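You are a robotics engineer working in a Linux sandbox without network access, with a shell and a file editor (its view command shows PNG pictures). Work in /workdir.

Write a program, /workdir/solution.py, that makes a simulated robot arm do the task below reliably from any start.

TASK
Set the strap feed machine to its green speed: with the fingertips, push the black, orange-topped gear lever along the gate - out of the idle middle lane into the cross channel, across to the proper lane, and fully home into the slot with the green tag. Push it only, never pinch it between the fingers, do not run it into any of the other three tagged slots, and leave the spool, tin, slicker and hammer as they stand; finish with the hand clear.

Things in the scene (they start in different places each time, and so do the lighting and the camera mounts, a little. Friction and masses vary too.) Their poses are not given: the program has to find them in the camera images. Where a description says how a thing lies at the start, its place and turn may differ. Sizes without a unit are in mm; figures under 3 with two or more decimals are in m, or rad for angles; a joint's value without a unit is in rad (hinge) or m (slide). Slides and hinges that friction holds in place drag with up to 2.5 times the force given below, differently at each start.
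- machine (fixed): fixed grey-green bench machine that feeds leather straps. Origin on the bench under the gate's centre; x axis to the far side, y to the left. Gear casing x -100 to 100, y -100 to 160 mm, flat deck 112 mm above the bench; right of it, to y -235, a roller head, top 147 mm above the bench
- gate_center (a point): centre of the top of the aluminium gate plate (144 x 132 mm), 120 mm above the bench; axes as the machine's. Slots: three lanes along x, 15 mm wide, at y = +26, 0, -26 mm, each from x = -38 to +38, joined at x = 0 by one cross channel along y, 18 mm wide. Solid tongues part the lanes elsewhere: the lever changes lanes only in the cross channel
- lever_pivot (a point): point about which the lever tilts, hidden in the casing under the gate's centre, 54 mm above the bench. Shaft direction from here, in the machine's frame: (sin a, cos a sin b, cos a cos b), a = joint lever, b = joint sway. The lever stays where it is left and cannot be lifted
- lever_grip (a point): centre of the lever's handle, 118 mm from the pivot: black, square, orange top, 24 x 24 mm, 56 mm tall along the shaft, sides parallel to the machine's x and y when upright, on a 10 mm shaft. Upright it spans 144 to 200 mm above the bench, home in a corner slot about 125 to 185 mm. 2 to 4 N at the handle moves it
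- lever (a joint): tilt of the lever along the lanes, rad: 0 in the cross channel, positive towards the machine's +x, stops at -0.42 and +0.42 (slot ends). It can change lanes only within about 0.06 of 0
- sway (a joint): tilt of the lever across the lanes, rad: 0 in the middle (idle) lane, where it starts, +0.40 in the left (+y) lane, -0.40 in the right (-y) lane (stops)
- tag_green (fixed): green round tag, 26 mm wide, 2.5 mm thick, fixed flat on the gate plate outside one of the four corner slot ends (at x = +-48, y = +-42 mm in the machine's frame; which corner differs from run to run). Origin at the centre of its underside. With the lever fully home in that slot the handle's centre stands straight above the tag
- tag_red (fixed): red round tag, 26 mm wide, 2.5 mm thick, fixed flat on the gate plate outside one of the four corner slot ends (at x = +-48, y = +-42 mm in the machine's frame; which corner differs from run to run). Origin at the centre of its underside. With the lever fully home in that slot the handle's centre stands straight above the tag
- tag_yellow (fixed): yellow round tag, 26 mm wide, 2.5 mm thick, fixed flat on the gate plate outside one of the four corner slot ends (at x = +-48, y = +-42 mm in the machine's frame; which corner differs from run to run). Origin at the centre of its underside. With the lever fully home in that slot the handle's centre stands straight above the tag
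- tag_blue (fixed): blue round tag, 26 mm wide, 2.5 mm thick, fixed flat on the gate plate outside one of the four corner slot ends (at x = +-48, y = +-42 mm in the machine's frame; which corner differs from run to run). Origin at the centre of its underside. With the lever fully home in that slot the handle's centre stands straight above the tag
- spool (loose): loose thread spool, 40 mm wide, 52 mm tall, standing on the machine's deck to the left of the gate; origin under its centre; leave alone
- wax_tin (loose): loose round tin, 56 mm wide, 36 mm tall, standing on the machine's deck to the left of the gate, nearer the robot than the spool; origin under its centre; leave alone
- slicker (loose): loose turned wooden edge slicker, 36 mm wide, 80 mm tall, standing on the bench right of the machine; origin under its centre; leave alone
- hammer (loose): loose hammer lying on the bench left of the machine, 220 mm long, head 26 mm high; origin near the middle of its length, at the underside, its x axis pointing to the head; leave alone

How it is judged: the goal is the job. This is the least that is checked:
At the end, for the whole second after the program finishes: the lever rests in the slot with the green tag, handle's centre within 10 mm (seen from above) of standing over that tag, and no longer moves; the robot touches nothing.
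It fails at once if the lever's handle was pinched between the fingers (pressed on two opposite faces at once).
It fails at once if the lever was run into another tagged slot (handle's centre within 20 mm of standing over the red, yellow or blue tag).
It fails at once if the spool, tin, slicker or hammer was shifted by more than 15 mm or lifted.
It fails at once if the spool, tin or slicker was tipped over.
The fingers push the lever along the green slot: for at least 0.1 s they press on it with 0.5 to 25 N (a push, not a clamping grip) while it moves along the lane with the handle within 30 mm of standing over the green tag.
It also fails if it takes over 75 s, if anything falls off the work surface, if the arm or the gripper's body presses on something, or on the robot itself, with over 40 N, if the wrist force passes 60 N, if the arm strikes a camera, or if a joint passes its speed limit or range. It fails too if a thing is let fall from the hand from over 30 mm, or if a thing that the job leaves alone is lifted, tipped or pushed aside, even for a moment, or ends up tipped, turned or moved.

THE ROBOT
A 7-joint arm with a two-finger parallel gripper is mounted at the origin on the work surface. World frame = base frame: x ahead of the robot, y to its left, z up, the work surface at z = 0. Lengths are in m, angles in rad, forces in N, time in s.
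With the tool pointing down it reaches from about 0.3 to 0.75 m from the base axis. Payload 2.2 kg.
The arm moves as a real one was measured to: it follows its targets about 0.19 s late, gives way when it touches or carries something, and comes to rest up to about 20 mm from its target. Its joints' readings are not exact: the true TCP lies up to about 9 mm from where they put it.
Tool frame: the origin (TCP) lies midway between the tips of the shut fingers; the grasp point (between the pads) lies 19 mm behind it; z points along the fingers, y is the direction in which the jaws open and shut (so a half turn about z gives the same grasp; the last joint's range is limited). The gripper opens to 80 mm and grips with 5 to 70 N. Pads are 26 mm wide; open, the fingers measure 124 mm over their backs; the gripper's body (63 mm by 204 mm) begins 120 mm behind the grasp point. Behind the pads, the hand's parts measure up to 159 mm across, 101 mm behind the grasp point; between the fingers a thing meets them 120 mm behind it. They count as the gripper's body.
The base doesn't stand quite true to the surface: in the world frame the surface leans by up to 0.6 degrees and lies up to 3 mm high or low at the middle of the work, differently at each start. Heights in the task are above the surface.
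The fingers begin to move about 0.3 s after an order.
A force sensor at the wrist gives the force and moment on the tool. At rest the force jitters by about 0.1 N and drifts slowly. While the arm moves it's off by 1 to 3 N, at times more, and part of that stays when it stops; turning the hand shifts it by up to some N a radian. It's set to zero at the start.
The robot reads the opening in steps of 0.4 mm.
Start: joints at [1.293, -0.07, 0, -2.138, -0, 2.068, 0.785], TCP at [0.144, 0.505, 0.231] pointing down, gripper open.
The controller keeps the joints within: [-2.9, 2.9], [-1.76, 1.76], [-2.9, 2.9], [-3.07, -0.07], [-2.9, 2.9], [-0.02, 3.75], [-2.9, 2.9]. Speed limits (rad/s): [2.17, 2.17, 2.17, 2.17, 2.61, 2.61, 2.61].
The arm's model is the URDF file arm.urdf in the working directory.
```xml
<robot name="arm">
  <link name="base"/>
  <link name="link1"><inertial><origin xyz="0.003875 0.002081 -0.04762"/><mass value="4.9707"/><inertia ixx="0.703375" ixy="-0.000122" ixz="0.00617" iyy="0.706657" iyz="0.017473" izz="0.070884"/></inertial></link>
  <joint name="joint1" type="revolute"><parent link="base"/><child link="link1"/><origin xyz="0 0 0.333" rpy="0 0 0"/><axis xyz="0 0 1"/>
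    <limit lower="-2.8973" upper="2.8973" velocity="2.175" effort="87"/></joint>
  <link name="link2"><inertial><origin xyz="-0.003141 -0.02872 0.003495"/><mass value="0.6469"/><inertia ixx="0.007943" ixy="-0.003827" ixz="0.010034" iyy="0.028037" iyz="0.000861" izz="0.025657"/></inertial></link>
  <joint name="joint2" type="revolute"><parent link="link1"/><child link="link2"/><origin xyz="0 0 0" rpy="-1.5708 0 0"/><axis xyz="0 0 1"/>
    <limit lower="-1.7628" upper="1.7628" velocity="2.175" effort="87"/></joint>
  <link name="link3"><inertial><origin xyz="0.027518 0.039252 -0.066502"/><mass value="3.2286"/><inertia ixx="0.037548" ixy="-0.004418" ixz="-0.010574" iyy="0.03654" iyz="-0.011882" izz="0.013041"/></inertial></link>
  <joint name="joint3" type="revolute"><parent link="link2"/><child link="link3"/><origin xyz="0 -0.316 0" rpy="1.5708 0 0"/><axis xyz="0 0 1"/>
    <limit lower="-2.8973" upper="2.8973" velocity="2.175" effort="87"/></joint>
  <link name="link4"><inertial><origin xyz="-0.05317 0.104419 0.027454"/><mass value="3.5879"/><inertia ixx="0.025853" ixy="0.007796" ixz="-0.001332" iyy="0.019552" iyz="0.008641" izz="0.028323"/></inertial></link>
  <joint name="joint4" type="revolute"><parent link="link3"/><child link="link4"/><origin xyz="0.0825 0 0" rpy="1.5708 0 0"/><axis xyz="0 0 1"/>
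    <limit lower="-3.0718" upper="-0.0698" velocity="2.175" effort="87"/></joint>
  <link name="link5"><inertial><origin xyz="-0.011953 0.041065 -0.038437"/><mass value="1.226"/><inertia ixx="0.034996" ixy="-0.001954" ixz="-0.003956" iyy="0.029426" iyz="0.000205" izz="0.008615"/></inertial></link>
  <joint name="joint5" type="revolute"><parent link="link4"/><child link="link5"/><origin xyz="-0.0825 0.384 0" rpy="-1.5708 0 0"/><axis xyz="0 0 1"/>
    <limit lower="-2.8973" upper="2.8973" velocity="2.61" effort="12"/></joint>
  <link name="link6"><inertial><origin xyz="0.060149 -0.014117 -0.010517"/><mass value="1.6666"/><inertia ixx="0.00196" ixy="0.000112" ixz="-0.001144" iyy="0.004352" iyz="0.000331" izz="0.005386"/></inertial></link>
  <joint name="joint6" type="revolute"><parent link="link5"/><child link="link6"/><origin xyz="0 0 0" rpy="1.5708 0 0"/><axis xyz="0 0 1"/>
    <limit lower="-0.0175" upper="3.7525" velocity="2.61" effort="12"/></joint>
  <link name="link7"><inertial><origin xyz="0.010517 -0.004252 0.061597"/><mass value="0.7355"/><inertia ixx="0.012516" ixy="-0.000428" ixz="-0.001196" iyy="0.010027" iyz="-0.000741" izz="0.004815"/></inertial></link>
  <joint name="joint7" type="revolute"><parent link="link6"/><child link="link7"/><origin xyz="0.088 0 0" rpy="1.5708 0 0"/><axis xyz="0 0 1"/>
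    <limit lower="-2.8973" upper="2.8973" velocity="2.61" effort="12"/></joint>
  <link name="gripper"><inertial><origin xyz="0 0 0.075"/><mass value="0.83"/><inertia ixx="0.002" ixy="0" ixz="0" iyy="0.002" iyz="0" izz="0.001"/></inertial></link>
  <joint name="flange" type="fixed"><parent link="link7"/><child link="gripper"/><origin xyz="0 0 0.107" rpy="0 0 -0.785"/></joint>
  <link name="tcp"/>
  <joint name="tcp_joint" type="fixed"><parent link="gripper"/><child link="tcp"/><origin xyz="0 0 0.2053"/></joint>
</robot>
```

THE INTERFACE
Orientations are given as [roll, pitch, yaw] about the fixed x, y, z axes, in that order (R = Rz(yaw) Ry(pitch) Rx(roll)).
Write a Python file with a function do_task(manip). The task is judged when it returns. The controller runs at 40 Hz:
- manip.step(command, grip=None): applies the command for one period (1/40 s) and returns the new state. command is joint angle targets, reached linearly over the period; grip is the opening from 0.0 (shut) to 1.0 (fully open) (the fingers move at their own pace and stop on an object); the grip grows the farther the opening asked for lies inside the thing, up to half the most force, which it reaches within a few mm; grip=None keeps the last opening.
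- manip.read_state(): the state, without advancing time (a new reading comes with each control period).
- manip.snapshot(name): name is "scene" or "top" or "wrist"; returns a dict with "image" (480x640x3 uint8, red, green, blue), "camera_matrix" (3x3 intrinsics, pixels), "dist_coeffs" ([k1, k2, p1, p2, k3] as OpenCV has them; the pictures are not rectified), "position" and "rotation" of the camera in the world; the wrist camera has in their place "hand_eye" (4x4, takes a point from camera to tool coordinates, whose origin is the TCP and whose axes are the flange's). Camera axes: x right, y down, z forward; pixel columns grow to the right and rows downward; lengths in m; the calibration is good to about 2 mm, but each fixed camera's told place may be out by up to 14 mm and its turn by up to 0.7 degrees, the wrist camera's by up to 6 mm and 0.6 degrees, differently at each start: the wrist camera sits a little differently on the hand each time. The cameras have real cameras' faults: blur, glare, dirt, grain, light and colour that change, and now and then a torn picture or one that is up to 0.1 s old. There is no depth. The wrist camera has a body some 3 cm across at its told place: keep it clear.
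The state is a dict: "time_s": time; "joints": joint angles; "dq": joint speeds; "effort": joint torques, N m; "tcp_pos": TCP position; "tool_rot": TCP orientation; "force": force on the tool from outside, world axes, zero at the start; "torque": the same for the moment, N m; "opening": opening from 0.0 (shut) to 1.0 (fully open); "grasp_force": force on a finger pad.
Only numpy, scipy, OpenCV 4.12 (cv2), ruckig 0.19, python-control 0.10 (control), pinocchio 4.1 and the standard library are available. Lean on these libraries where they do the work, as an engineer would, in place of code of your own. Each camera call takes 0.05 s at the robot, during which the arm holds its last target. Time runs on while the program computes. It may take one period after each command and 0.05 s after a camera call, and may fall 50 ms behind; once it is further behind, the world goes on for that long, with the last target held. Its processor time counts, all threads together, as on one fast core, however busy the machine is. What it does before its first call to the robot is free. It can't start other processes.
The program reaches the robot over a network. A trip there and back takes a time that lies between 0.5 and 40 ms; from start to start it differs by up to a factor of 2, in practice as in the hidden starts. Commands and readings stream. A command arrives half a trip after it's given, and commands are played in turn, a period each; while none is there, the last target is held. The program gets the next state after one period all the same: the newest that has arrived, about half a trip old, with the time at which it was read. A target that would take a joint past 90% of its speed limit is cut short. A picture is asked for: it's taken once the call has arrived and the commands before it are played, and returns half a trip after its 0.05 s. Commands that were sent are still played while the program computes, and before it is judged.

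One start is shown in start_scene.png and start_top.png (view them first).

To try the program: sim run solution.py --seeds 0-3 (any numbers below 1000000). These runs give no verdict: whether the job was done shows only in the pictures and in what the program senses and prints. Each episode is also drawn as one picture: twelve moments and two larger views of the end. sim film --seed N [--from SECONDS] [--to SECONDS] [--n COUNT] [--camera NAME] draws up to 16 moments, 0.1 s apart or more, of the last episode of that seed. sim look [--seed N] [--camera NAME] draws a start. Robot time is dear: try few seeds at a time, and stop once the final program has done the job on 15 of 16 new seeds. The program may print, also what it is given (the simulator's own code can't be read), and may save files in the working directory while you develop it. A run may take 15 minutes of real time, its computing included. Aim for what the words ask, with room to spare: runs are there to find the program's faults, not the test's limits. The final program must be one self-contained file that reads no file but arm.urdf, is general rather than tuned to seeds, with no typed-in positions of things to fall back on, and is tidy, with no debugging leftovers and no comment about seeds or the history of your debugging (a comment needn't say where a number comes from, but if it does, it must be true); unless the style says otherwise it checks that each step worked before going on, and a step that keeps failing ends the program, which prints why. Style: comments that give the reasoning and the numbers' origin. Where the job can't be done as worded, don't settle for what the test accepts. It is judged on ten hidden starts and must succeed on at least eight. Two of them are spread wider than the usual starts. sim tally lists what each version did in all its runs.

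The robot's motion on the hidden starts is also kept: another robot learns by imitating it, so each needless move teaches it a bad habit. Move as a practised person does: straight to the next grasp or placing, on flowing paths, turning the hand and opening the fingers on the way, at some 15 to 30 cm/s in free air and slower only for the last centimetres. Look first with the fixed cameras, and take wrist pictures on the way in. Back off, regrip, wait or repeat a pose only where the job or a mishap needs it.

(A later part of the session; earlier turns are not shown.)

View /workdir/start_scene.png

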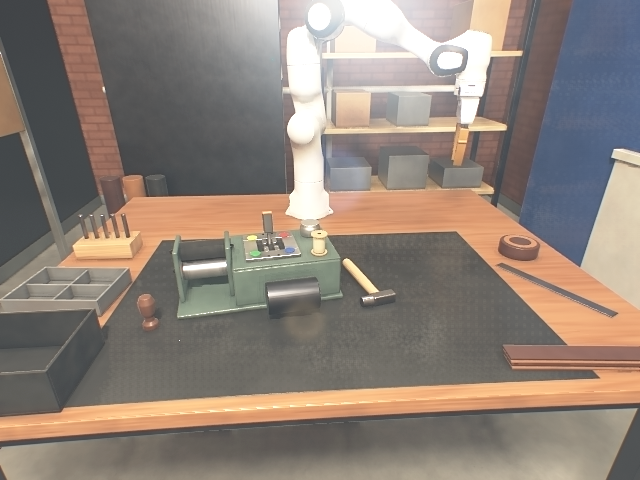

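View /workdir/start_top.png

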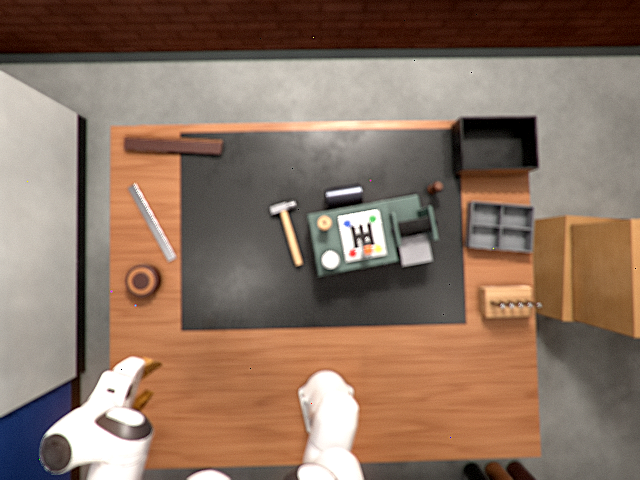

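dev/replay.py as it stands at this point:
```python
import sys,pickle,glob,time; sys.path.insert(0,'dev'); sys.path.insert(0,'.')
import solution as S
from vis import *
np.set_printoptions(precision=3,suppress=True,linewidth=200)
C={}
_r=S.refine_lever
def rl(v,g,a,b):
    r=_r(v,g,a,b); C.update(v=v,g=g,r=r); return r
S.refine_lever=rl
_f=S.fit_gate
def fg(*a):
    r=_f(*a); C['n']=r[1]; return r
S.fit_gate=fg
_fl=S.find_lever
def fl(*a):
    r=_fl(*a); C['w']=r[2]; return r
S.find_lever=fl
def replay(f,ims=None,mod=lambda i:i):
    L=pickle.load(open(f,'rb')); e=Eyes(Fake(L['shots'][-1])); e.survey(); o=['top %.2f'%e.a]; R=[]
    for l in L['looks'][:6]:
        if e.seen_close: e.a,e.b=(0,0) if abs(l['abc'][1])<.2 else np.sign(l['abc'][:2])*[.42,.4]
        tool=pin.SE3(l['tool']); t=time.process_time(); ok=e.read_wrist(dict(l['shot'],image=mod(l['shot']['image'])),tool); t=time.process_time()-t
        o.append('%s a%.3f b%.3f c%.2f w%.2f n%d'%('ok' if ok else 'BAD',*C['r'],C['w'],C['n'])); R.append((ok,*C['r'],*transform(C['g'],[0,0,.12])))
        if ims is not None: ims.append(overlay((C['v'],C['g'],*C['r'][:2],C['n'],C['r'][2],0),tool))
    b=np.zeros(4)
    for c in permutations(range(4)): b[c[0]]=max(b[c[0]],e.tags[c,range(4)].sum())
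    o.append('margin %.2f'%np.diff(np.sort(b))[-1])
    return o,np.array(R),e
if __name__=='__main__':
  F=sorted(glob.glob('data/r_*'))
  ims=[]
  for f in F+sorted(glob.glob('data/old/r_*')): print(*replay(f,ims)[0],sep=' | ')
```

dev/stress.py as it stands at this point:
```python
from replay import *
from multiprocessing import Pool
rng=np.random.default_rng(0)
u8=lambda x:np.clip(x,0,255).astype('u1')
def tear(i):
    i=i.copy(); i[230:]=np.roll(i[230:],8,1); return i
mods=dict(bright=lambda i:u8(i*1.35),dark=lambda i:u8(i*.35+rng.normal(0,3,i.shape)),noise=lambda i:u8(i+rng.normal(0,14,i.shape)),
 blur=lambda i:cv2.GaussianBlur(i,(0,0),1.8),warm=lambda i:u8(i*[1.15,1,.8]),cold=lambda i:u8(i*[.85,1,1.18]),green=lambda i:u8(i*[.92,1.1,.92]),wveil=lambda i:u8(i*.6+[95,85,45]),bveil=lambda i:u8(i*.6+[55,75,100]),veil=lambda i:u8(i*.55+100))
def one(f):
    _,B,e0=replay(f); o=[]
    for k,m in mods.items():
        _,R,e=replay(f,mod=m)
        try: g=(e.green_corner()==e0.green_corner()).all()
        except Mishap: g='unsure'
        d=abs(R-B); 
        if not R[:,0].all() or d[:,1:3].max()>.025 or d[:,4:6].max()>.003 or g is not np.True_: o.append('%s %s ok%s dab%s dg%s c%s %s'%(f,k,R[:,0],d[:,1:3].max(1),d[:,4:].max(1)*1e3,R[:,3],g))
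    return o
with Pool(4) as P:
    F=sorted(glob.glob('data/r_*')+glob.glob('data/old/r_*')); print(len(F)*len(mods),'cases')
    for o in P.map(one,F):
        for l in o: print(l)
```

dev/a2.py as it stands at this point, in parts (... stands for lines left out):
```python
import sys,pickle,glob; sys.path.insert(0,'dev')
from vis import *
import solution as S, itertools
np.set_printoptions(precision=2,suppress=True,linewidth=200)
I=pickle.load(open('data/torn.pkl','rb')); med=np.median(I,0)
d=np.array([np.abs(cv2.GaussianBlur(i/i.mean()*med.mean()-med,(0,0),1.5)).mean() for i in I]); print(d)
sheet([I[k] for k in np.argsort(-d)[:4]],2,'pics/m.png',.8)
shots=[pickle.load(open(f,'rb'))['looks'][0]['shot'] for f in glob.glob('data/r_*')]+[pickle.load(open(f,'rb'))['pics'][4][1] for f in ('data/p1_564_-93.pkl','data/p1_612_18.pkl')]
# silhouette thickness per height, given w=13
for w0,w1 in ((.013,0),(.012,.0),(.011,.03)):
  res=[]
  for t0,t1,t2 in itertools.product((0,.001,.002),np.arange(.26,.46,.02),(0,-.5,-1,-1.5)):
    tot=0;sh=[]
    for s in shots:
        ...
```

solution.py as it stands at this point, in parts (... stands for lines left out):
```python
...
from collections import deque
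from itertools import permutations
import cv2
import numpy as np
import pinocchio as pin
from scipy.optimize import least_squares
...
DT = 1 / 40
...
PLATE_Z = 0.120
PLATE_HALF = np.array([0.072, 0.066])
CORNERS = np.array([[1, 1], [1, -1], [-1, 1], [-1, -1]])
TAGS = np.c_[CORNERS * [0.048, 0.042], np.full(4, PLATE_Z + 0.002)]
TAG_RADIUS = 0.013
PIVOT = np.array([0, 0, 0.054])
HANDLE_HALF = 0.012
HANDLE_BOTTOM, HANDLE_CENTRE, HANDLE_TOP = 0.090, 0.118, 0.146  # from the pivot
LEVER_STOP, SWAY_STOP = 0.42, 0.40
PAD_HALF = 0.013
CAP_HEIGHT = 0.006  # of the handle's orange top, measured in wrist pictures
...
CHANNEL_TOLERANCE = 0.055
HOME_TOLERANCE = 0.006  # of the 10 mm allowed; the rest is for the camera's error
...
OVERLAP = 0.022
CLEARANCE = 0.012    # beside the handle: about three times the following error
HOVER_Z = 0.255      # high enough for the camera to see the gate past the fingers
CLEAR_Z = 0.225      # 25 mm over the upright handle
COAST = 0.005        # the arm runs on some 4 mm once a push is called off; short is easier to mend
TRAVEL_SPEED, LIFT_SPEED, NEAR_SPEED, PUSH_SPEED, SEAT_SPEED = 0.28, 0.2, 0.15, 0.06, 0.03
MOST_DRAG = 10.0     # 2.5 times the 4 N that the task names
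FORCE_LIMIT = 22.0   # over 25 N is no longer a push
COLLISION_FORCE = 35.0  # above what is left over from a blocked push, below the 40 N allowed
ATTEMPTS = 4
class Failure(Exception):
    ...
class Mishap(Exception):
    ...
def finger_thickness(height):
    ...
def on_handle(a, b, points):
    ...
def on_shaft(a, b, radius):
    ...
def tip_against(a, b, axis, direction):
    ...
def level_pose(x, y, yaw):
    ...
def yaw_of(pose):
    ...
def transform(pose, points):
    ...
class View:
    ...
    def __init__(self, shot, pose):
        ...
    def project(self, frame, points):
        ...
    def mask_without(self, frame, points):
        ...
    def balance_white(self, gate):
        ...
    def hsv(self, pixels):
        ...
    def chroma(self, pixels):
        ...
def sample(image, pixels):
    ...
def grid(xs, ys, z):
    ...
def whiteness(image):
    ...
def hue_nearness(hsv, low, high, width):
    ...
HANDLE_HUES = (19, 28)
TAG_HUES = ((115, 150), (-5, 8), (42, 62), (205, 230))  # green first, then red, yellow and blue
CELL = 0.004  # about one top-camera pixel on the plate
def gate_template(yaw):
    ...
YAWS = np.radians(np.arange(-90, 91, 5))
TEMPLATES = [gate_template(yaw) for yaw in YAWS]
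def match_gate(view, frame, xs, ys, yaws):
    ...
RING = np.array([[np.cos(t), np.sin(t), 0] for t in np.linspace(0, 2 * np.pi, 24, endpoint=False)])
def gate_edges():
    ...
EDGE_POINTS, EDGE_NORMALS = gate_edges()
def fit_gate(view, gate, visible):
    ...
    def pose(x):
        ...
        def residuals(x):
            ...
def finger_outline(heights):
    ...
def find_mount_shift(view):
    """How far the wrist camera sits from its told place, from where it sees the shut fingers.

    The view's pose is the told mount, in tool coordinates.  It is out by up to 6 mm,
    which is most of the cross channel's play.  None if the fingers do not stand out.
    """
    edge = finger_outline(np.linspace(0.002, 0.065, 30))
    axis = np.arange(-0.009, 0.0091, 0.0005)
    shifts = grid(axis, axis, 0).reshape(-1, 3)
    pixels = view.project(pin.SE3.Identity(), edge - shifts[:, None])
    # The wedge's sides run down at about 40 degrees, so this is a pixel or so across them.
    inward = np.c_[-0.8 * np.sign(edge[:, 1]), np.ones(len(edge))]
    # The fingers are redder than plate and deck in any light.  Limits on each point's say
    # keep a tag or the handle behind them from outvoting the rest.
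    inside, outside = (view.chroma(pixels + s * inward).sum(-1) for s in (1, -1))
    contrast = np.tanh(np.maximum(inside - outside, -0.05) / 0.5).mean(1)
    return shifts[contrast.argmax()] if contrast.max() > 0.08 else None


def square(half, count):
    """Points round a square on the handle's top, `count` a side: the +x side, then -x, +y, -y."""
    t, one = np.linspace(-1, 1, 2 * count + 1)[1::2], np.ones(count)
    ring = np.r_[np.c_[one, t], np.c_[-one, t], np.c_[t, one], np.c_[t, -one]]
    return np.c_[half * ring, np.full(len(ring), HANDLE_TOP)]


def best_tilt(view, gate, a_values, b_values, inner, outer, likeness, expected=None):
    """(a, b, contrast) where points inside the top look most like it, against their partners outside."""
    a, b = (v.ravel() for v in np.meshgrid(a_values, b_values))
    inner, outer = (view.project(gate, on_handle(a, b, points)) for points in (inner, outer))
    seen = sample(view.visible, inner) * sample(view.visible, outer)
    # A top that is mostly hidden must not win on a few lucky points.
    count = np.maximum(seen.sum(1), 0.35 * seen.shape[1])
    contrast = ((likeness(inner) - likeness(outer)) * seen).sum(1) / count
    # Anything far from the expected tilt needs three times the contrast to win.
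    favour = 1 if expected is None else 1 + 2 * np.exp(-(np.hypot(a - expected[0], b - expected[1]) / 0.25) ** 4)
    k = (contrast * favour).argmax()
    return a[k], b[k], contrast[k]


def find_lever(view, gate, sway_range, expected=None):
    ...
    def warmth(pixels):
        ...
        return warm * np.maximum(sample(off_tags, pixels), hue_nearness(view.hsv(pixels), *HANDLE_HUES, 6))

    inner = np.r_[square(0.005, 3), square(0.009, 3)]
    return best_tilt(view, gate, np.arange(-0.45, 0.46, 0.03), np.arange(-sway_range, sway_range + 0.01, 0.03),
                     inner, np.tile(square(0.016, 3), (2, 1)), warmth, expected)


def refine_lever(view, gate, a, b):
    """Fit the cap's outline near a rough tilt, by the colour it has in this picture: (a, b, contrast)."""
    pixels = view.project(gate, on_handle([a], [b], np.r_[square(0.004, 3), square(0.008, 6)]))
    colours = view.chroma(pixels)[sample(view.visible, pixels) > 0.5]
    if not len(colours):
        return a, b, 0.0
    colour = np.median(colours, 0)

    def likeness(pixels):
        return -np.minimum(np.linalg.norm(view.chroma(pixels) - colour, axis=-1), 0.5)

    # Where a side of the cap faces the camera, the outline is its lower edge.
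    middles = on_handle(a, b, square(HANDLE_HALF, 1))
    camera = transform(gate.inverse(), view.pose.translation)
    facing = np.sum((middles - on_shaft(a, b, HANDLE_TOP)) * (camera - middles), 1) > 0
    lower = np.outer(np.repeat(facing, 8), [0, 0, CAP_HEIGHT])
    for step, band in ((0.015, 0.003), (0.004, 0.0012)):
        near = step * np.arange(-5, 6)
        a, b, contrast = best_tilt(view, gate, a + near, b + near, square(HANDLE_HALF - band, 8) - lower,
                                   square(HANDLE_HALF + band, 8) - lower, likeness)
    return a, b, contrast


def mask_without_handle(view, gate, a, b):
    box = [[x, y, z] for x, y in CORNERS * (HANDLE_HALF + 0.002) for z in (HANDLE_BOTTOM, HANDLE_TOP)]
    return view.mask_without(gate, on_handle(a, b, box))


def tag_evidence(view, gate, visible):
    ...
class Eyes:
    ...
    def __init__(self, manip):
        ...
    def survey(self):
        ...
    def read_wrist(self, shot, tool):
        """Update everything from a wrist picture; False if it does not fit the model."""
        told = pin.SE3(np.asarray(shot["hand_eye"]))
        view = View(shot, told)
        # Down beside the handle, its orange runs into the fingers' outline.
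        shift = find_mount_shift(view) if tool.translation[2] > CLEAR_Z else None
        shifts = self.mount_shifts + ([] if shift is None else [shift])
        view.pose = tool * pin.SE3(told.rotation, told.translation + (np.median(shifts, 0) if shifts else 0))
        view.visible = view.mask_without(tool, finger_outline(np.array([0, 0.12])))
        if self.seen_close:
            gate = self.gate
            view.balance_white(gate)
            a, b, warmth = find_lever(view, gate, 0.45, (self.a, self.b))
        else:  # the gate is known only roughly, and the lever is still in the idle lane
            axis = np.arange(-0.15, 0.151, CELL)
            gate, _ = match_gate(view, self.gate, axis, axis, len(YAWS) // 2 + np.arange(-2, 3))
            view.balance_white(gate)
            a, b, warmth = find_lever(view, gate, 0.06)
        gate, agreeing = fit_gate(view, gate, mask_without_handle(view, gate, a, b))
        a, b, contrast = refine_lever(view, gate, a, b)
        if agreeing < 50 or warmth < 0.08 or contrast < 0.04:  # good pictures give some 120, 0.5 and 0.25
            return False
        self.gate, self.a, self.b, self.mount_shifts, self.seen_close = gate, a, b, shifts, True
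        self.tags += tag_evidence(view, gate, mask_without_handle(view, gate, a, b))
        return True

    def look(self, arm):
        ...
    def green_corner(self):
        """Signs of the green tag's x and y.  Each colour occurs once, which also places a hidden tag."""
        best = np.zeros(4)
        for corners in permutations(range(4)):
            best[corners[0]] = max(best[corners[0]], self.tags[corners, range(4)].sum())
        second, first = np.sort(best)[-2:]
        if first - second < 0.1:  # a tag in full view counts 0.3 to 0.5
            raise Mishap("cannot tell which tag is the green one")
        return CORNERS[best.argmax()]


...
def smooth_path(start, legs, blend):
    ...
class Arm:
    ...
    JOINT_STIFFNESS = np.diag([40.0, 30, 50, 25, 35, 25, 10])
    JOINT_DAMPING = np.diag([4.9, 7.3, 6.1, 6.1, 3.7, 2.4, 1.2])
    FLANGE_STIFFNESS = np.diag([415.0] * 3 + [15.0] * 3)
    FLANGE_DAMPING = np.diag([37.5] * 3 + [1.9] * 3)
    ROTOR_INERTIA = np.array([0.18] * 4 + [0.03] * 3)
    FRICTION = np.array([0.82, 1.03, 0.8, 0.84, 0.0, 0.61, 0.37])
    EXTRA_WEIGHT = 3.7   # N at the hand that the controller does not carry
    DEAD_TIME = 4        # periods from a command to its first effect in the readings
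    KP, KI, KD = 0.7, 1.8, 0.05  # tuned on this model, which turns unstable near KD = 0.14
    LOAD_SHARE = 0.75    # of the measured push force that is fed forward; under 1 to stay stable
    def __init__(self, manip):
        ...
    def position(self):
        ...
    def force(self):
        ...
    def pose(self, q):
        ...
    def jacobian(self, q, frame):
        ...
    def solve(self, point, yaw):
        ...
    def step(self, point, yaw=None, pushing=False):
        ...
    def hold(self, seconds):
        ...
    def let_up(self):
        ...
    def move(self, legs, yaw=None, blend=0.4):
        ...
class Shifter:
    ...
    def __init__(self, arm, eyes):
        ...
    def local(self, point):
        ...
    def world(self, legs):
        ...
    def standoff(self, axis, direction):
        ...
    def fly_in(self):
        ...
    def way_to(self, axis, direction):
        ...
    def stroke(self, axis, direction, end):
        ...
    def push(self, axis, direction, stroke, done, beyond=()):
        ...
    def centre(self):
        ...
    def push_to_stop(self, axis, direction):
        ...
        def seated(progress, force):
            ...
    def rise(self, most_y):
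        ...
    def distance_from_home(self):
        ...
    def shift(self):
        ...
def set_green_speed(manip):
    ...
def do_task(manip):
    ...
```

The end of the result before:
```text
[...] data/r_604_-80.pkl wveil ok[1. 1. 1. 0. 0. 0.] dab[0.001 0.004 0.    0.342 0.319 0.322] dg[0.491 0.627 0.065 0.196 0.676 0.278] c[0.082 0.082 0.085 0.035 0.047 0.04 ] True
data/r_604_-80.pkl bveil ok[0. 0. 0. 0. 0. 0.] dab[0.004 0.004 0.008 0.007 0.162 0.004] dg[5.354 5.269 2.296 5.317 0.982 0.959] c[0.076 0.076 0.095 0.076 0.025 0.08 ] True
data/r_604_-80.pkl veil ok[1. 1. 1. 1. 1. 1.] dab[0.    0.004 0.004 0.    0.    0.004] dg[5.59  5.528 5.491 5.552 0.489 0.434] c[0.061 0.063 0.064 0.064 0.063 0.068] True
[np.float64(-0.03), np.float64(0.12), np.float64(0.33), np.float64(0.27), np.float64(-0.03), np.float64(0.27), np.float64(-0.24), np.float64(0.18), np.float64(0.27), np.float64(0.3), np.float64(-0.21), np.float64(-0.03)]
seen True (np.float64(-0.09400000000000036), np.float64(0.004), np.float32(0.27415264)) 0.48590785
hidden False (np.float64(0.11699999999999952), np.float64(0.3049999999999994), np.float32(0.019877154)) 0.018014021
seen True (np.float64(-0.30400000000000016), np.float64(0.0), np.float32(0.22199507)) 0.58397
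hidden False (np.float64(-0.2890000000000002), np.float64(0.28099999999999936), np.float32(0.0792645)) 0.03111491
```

```bash
cd /workdir; python3 - <<'E'
s=open('solution.py').read()
def rep(a,b,n=1):
    global s
    assert s.count(a)==n,(s.count(a),a); s=s.replace(a,b)
def between(a,b,new):
    global s
    i=s.index(a); j=s.index(b,i); s=s[:i]+new+s[j:]
between("def best_tilt","def refine_lever",'''def tilt_grid(a_values, b_values):
    return [v.ravel() for v in np.meshgrid(a_values, b_values)]


def outline_contrast(view, gate, a, b, inner, outer, likeness):
    """For each tilt, how much more points inside the top look like it than their partners outside."""
    inner, outer = (view.project(gate, on_handle(a, b, points)) for points in (inner, outer))
    seen = sample(view.visible, inner) * sample(view.visible, outer)
    # A top that is mostly hidden must not win on a few lucky points.
    count = np.maximum(seen.sum(1), 0.35 * seen.shape[1])
    return ((likeness(inner) - likeness(outer)) * seen).sum(1) / count


def find_lever(view, gate, sway_range, expected=None):
    """Rough tilt of the lever, searched over the whole length of the lanes: (a, b, contrast).

    Glare can turn the orange anything from red to yellow, so any square warmer than the
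    plate counts.  Only on the tags, two of which are warm too, must the hue be right as well.
    """
    off_tags = np.min([view.mask_without(gate, tag + (TAG_RADIUS + 0.002) * RING) for tag in TAGS], 0)
    axis = np.linspace(-0.06, 0.06, 13)
    plate = view.project(gate, grid(axis, axis, PLATE_Z))
    neutral = np.median(view.chroma(plate)[sample(view.visible, plate) > 0.5], 0)

    def warmth(pixels):
        warm = np.clip((view.chroma(pixels) - neutral) @ np.float32([1, 0.5]), 0, 0.7)
        return warm * np.maximum(sample(off_tags, pixels), hue_nearness(view.hsv(pixels), *HANDLE_HUES, 6))

    a, b = tilt_grid(np.arange(-0.45, 0.46, 0.03), np.arange(-sway_range, sway_range + 0.01, 0.03))
    off_tongues = (np.abs(a) < 0.16) | (np.abs(b) < 0.07) | (np.abs(b) > 0.31)
    a, b = a[off_tongues], b[off_tongues]
    contrast = outline_contrast(view, gate, a, b, np.r_[square(0.005, 3), square(0.009, 3)],
                                np.tile(square(0.016, 3), (2, 1)), warmth)
    # Anything far from the expected tilt needs three times the contrast to win.
    favour = 1 if expected is None else 1 + 2 * np.exp(-(np.hypot(a - expected[0], b - expected[1]) / 0.2) ** 4)
    k = (contrast * favour).argmax()
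    return a[k], b[k], contrast[k]


''')
between("        a, b, contrast = best_tilt(view, gate, a + near","def mask_without_handle",'''        a, b = tilt_grid(a + near, b + near)
        contrast = outline_contrast(view, gate, a, b, square(HANDLE_HALF - band, 8) - lower,
                                    square(HANDLE_HALF + band, 8) - lower, likeness)
        a, b = a[contrast.argmax()], b[contrast.argmax()]
    return a, b, contrast.max()


''')
rep("warmth < 0.08","warmth < 0.06")
open('solution.py','w').write(s)
E
python3 dev/replay.py; OMP_NUM_THREADS=1 python3 dev/stress.py; python3 - <<'E'
import sys,glob,pickle; sys.path.insert(0,'dev')
from replay import *
o=[]
for f in sorted(glob.glob('data/p0*')):
    e=Eyes(Fake(pickle.load(open(f,'rb'))['top'])); e.survey(); o.append(round(float(e.a),2))
print(o)
for f in ('data/p1_564_-93.pkl','data/p1_612_18.pkl'):
    d=pickle.load(open(f,'rb')); e=Eyes(Fake(d['top'])); e.survey()
    for k in (1,3): s,shot,s2=d['pics'][k]; print('hidden' if k==3 else 'seen',e.read_wrist(shot,toolpose(s2)),C['r'][2],C['w'])
E
```

```text
top -0.09 | ok a-0.094 b0.007 c0.26 w0.58 n141 | ok a0.041 b-0.004 c0.31 w0.63 n113 | ok a0.004 b0.003 c0.27 w0.43 n107 | ok a0.428 b0.398 c0.24 w0.46 n85 | margin 1.93
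top 0.45 | ok a0.372 b-0.004 c0.15 w0.29 n121 | ok a0.368 b-0.003 c0.16 w0.32 n125 | ok a0.368 b-0.007 c0.16 w0.32 n124 | ok a0.368 b-0.007 c0.16 w0.33 n123 | ok a0.375 b-0.000 c0.17 w0.29 n156 | ok a0.375 b-0.000 c0.18 w0.33 n159 | margin 1.52
top 0.33 | ok a0.349 b0.000 c0.19 w0.34 n133 | ok a0.338 b-0.000 c0.23 w0.37 n119 | ok a-0.044 b-0.000 c0.25 w0.40 n113 | ok a-0.438 b0.393 c0.11 w0.16 n103 | margin 1.49
top -0.03 | ok a-0.093 b0.011 c0.27 w0.51 n138 | ok a0.011 b-0.000 c0.33 w0.60 n125 | ok a-0.432 b0.401 c0.20 w0.44 n100 | margin 1.13
top 0.18 | ok a0.251 b0.004 c0.27 w0.51 n112 | ok a0.071 b-0.000 c0.33 w0.55 n105 | ok a0.412 b0.398 c0.24 w0.50 n83 | margin 1.20
top 0.12 | ok a0.161 b0.012 c0.26 w0.56 n135 | ok a0.011 b-0.000 c0.33 w0.64 n114 | ok a-0.420 b0.401 c0.25 w0.59 n90 | margin 1.82
top 0.30 | ok a0.277 b0.001 c0.23 w0.54 n126 | ok a0.281 b-0.053 c0.25 w0.55 n158 | ok a-0.018 b-0.049 c0.26 w0.47 n123 | ok a0.420 b-0.398 c0.22 w0.53 n138 | margin 2.27
top 0.27 | ok a0.285 b-0.004 c0.22 w0.44 n139 | ok a-0.015 b-0.004 c0.22 w0.35 n104 | ok a-0.435 b0.394 c0.21 w0.53 n99 | margin 1.48
top -0.21 | ok a-0.300 b0.004 c0.24 w0.55 n121 | ok a0.105 b-0.004 c0.26 w0.45 n98 | ok a0.016 b-0.001 c0.19 w0.28 n94 | ok a-0.428 b-0.398 c0.21 w0.52 n135 | margin 1.46
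top 0.30 | ok a0.308 b-0.004 c0.24 w0.55 n122 | ok a-0.038 b-0.008 c0.31 w0.47 n91 | ok a-0.435 b0.393 c0.23 w0.59 n101 | margin 1.09
top -0.03 | ok a-0.034 b0.000 c0.23 w0.57 n119 | ok a-0.000 b-0.000 c0.32 w0.58 n119 | ok a0.420 b0.397 c0.23 w0.46 n72 | margin 1.34
top -0.03 | ok a-0.026 b0.007 c0.23 w0.47 n134 | ok a0.412 b-0.398 c0.20 w0.61 n135 | margin 1.10
top 0.30 | ok a0.311 b0.000 c0.19 w0.36 n131 | ok a-0.018 b-0.004 c0.20 w0.32 n108 | ok a0.416 b-0.405 c0.16 w0.40 n138 | margin 1.18
top -0.24 | ok a-0.289 b0.004 c0.29 w0.66 n132 | ok a-0.143 b-0.000 c0.34 w0.51 n109 | ok a-0.424 b-0.390 c0.23 w0.52 n133 | margin 1.94
140 cases
data/old/r_524_-36.pkl bright ok[1. 1. 1. 0.] dab[0.001 0.425 0.004 0.032] dg[0.791 1.378 1.076 3.053] c[0.161 0.067 0.215 0.067] True
data/old/r_524_-36.pkl warm ok[1. 1. 1. 1.] dab[0.    0.425 0.    0.028] dg[0.359 0.926 0.401 0.566] c[0.163 0.136 0.24  0.107] True
data/old/r_524_-36.pkl green ok[1. 1. 1. 1.] dab[0.    0.425 0.079 0.004] dg[0.011 0.551 0.172 0.131] c[0.187 0.11  0.208 0.121] True
data/old/r_524_-36.pkl wveil ok[1. 1. 1. 1.] dab[0.004 0.425 0.    0.012] dg[0.489 0.481 0.489 0.226] c[0.119 0.073 0.147 0.063] True
data/old/r_560_-92.pkl bright ok[1. 1. 1.] dab[0.012 0.    0.033] dg[0.229 0.134 0.272] c[0.168 0.326 0.146] True
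data/old/r_608_52.pkl bveil ok[1. 0. 1.] dab[0.011 0.419 0.008] dg[14.822 14.807  8.63 ] c[0.15  0.026 0.152] True
data/r_564_-60.pkl bright ok[1. 1. 1. 1.] dab[0.004 0.012 0.    0.03 ] dg[1.305 0.543 0.612 2.193] c[0.203 0.3   0.275 0.128] True
data/r_564_-60.pkl bveil ok[1. 1. 1. 1.] dab[0.008 0.011 0.004 0.003] dg[8.338 8.23  8.058 3.81 ] c[0.171 0.115 0.129 0.152] True
data/r_604_-80.pkl dark ok[1. 1. 1. 1. 1. 1.] dab[0.005 0.004 0.    0.007 0.004 0.004] dg[0.98  0.487 0.074 3.933 0.256 0.23 ] c[0.128 0.108 0.115 0.115 0.118 0.131] True
data/r_604_-80.pkl noise ok[1. 1. 1. 1. 1. 1.] dab[0.008 0.007 0.004 0.003 0.004 0.004] dg[4.575 2.584 5.062 6.055 4.596 2.61 ] c[0.121 0.129 0.124 0.162 0.133 0.157] True
data/r_604_-80.pkl bveil ok[1. 1. 1. 1. 1. 1.] dab[0.004 0.004 0.008 0.008 0.    0.004] dg[5.354 5.275 2.302 2.539 1.631 0.93 ] c[0.076 0.077 0.094 0.095 0.074 0.079] True
data/r_604_-80.pkl veil ok[1. 1. 1. 1. 1. 1.] dab[0.    0.004 0.004 0.    0.    0.   ] dg[5.613 5.517 5.489 5.533 0.489 0.433] c[0.062 0.063 0.064 0.064 0.065 0.068] True
[-0.03, 0.12, 0.33, 0.3, -0.03, 0.3, -0.24, 0.18, 0.27, 0.3, -0.21, -0.03]
seen True 0.27415264 0.49666518
hidden False 0.033799376 0.02189825
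seen True 0.22199507 0.58296233
hidden False 0.08510248 0.026128933
```

```bash
cd /workdir; python3 - <<'E'
s=open('solution.py').read()
a="""    axis = np.arange(-0.009, 0.0091, 0.0005)
    shifts = grid(axis, axis, 0).reshape(-1, 3)
"""
assert a in s
s=s.replace(a,"""    axis = np.arange(-0.008, 0.0081, 0.0005)
    shifts = grid(axis, axis, 0).reshape(-1, 3)
    shifts = shifts[np.linalg.norm(shifts, axis=1) < 0.0081]  # 6 mm, and 0.6 degrees at the tips' distance
""")
s=s.replace("# a tag in full view counts 0.3 to 0.5","# a tag in full view counts some 0.4 a picture")
open('solution.py','w').write(s)
E
python3 -m pyflakes solution.py 2>/dev/null; sim run solution.py --seeds 113 | grep -v drawn;  sim run solution.py --seeds 200-207 | grep -v -e drawn -e printed
```

```text
seed 113: ran (11.99 s)
  peaks (forces smoothed over 0.04 s; joint_speed as a share of its limit): {'wrist_N': 9.62, 'joint_speed': 0.41}
  printed:
    The lever is home in the green slot, 2.4 mm from over the tag.
1 run
seed 200: ran (10.86 s, 0.06 s of it while the program computed)
  peaks (forces smoothed over 0.04 s; joint_speed as a share of its limit): {'wrist_N': 8.01, 'joint_speed': 0.35}
    The lever is home in the green slot, 1.6 mm from over the tag.
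seed 201: ran (9.92 s, 0.27 s of it while the program computed)
  peaks (forces smoothed over 0.04 s; joint_speed as a share of its limit): {'wrist_N': 7.54, 'joint_speed': 0.32}
    The lever is home in the green slot, 1.5 mm from over the tag.
seed 202: ran (10.37 s, 0.25 s of it while the program computed)
  peaks (forces smoothed over 0.04 s; joint_speed as a share of its limit): {'wrist_N': 8.87, 'joint_speed': 0.39}
    The lever is home in the green slot, 0.9 mm from over the tag.
seed 203: ran (11.02 s, 0.05 s of it while the program computed)
  peaks (forces smoothed over 0.04 s; joint_speed as a share of its limit): {'wrist_N': 7.95, 'joint_speed': 0.36}
    The lever is home in the green slot, 0.8 mm from over the tag.
seed 204: ran (11.38 s, 0.1 s of it while the program computed)
  peaks (forces smoothed over 0.04 s; joint_speed as a share of its limit): {'wrist_N': 8.25, 'joint_speed': 0.32}
    The lever is home in the green slot, 1.1 mm from over the tag.
seed 205: ran (11.7 s, 0.1 s of it while the program computed)
  peaks (forces smoothed over 0.04 s; joint_speed as a share of its limit): {'wrist_N': 10.42, 'joint_speed': 0.35}
    The lever is home in the green slot, 1.9 mm from over the tag.
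seed 206: ran (11.62 s, 0.06 s of it while the program computed)
  peaks (forces smoothed over 0.04 s; joint_speed as a share of its limit): {'wrist_N': 6.9, 'joint_speed': 0.39}
    The lever is home in the green slot, 1.7 mm from over the tag.
seed 207: ran (10.67 s)
  peaks (forces smoothed over 0.04 s; joint_speed as a share of its limit): {'wrist_N': 8.54, 'joint_speed': 0.43}
    The lever is home in the green slot, 0.4 mm from over the tag.
8 run
```

```bash
cd /workdir; sim run solution.py --seeds 208-215 | grep -v -e drawn -e printed; python3 - <<'E'
import cv2,glob,numpy as np
ims=[]
for s in range(200,216):
    f=cv2.imread(glob.glob(f'/workdir/pics/film_*_{s}.png')[-1]); i=f[675:1010,120:480].copy(); i=cv2.resize(i,None,fx=1.25,fy=1.25); cv2.putText(i,str(s),(5,40),0,.8,(0,255,255),2); ims.append(i)
cv2.imwrite('/workdir/pics/m.png',np.vstack([np.hstack(ims[k:k+4]) for k in range(0,16,4)]))
E
sim tally | tail -2; sim film --seed 209 --camera wrist --from 3 --to 10.5 --n 16; grep -n -i -e seed -e dbg -e debug solution.py
```

View /workdir/pics/m.png

```text
seed 208: ran (11.67 s, 0.06 s of it while the program computed)
  peaks (forces smoothed over 0.04 s; joint_speed as a share of its limit): {'wrist_N': 9.02, 'joint_speed': 0.37}
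    The lever is home in the green slot, 1.8 mm from over the tag.
seed 209: ran (11.26 s, 0.17 s of it while the program computed)
  peaks (forces smoothed over 0.04 s; joint_speed as a share of its limit): {'wrist_N': 10.52, 'joint_speed': 0.29}
    The lever is home in the green slot, 1.6 mm from over the tag.
seed 210: ran (11.44 s, 0.05 s of it while the program computed)
  peaks (forces smoothed over 0.04 s; joint_speed as a share of its limit): {'wrist_N': 10.32, 'joint_speed': 0.36}
    The lever is home in the green slot, 0.4 mm from over the tag.
seed 211: ran (11.72 s, 0.06 s of it while the program computed)
  peaks (forces smoothed over 0.04 s; joint_speed as a share of its limit): {'wrist_N': 6.51, 'joint_speed': 0.37}
    The lever is home in the green slot, 0.8 mm from over the tag.
seed 212: ran (11.59 s, 0.06 s of it while the program computed)
  peaks (forces smoothed over 0.04 s; joint_speed as a share of its limit): {'wrist_N': 8.9, 'joint_speed': 0.45}
    The lever is home in the green slot, 1.6 mm from over the tag.
seed 213: ran (11.34 s, 0.05 s of it while the program computed)
  peaks (forces smoothed over 0.04 s; joint_speed as a share of its limit): {'wrist_N': 11.08, 'joint_speed': 0.34}
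    The lever is home in the green slot, 0.6 mm from over the tag.
seed 214: ran (11.17 s, 0.07 s of it while the program computed)
  peaks (forces smoothed over 0.04 s; joint_speed as a share of its limit): {'wrist_N': 8.45, 'joint_speed': 0.38}
    The lever is home in the green slot, 2.2 mm from over the tag.
seed 215: ran (11.65 s, 0.2 s of it while the program computed)
  peaks (forces smoothed over 0.04 s; joint_speed as a share of its limit): {'wrist_N': 9.16, 'joint_speed': 0.39}
    The lever is home in the green slot, 0.1 mm from over the tag.
8 run
version 14, dev/logged.py: 2 runs, on seeds 113,115; peak wrist force 10 N, highest fall 0 mm, largest shift of a thing to be left alone 0 mm
version 15, solution.py as it stands: 17 runs, on seeds 113,200-215; peak wrist force 11 N, highest fall 0 mm, largest shift of a thing to be left alone 0 mm
picture: /workdir/pics/part_0_209.png
```

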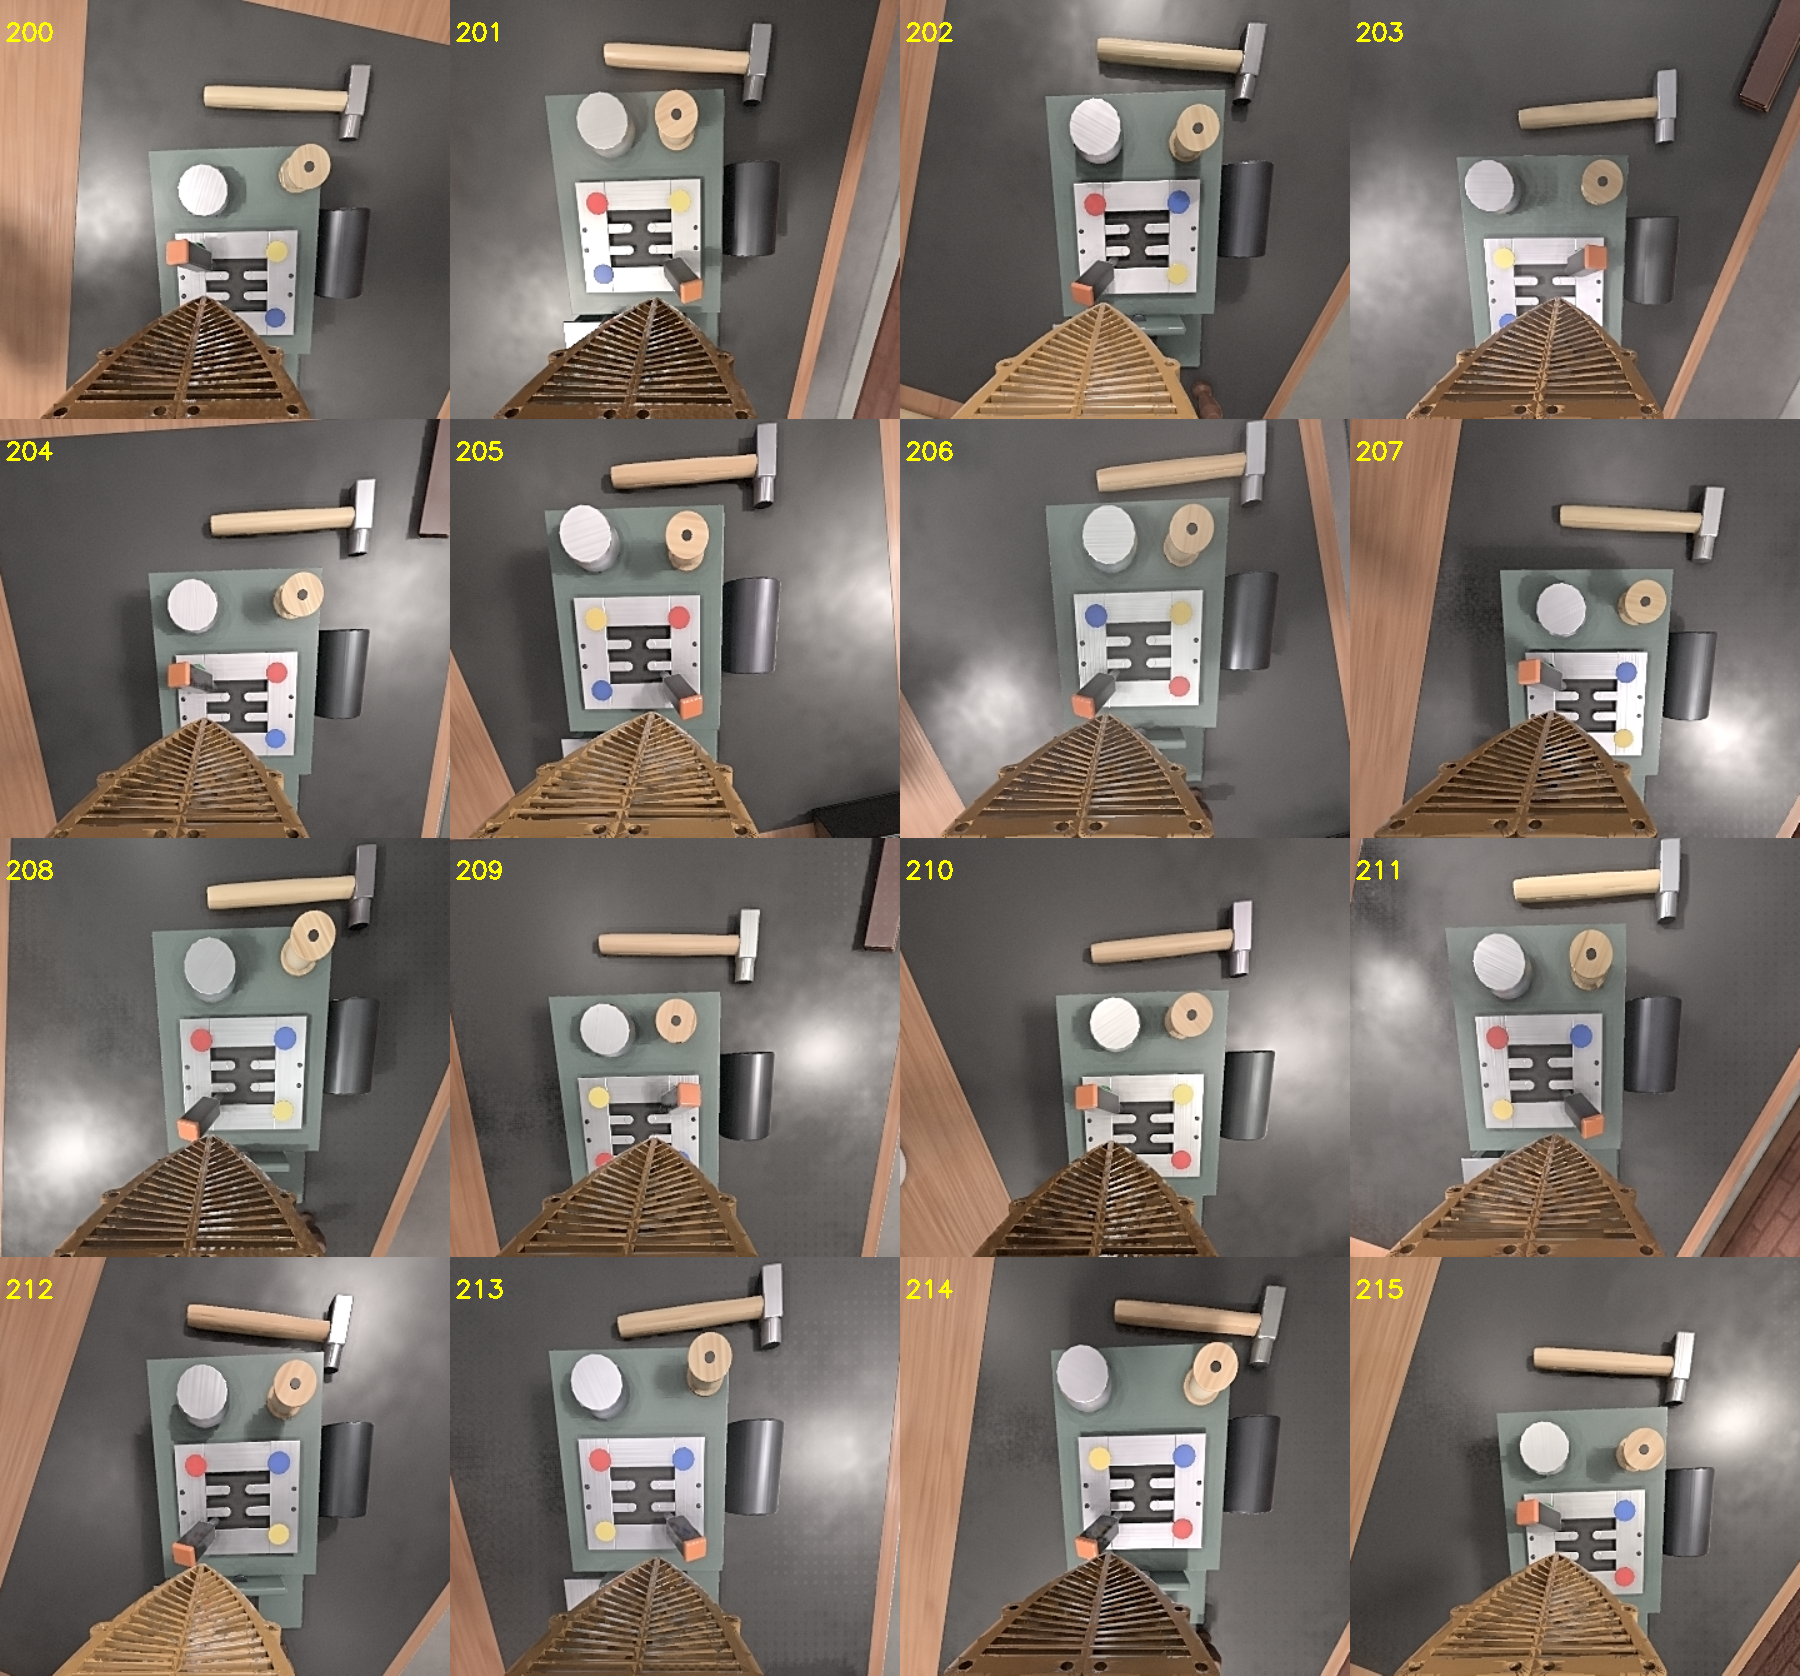

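```bash
cd /workdir; for s in 200 203 204 207 210 215; do sim film --seed $s --camera wrist --from 3.0 --to 5.5 --n 4; done > /tmp/f; python3 - <<'E'
import cv2,numpy as np
I=[cv2.imread(l.split()[-1]) for l in open('/tmp/f') if 'picture' in l]; print([i.shape for i in I])
I=[cv2.resize(i,None,fx=1500/i.shape[1],fy=1500/i.shape[1]) for i in I]
cv2.imwrite('/workdir/pics/m.png',np.vstack(I) if I[0].shape[0]<500 else np.vstack([np.hstack(I[k:k+3]) for k in (0,3)])[::2,::2])
E
```

View /workdir/pics/m.png

View /workdir/pics/part_0_209.png

```text
[(900, 1200, 3), (900, 1200, 3), (900, 1200, 3), (900, 1200, 3), (900, 1200, 3), (900, 1200, 3)]
```

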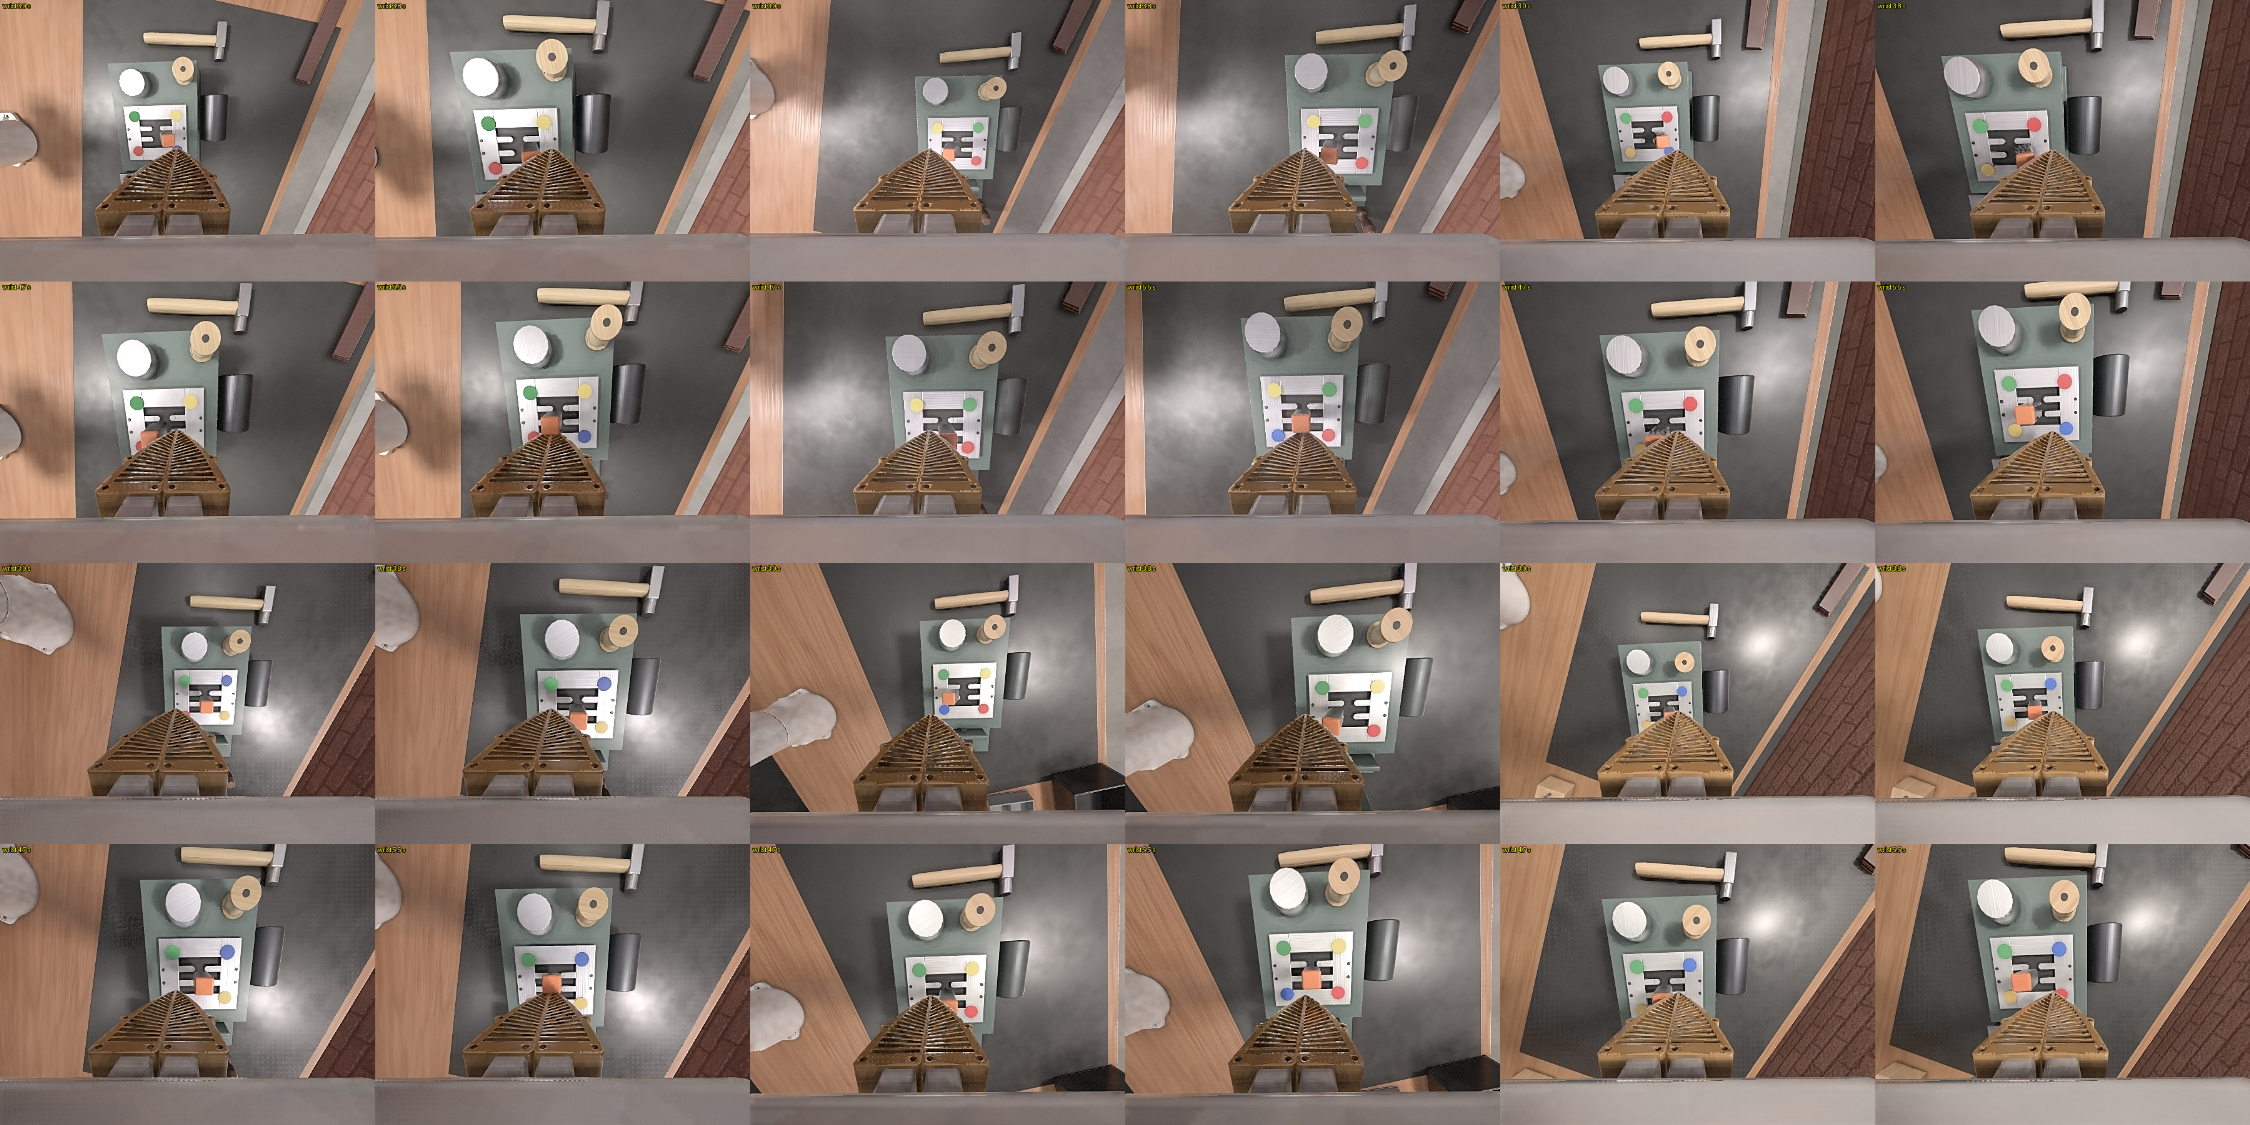

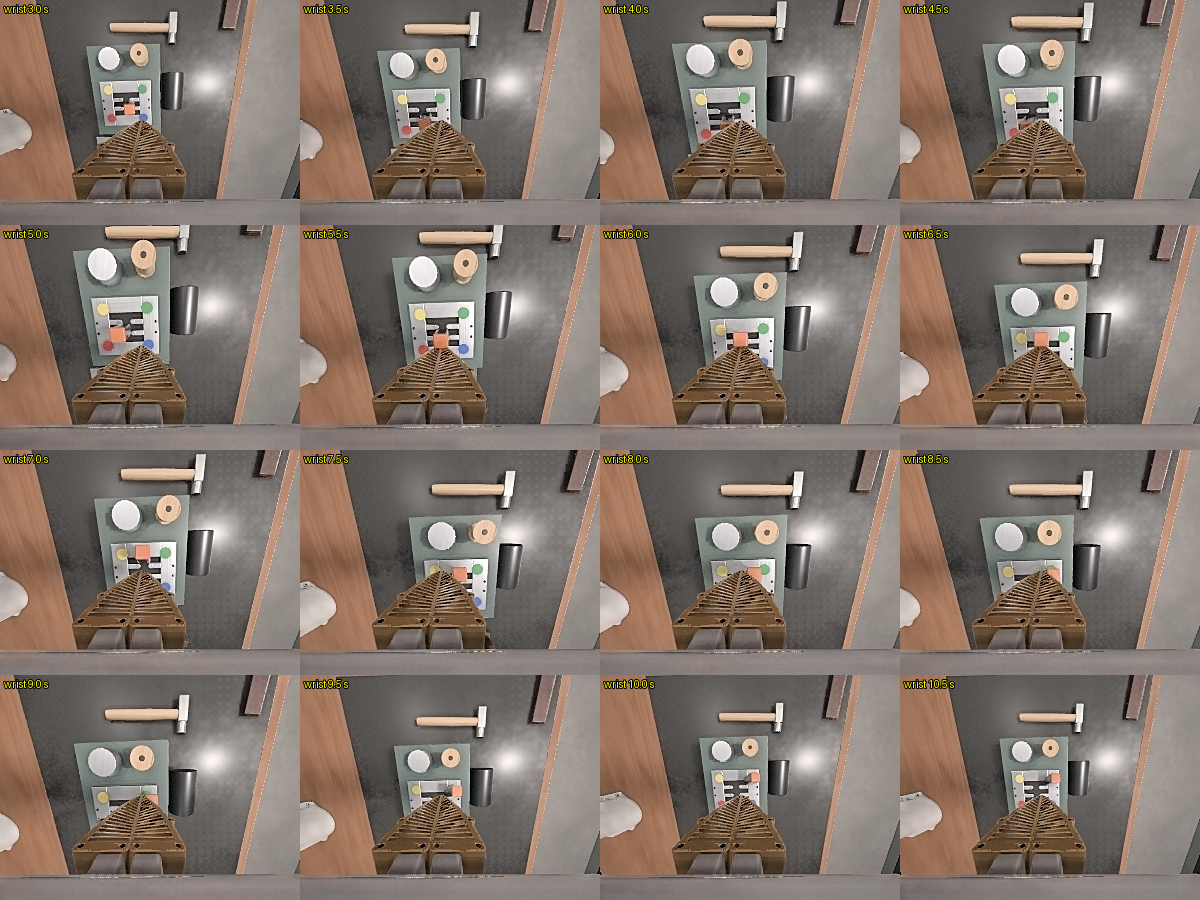

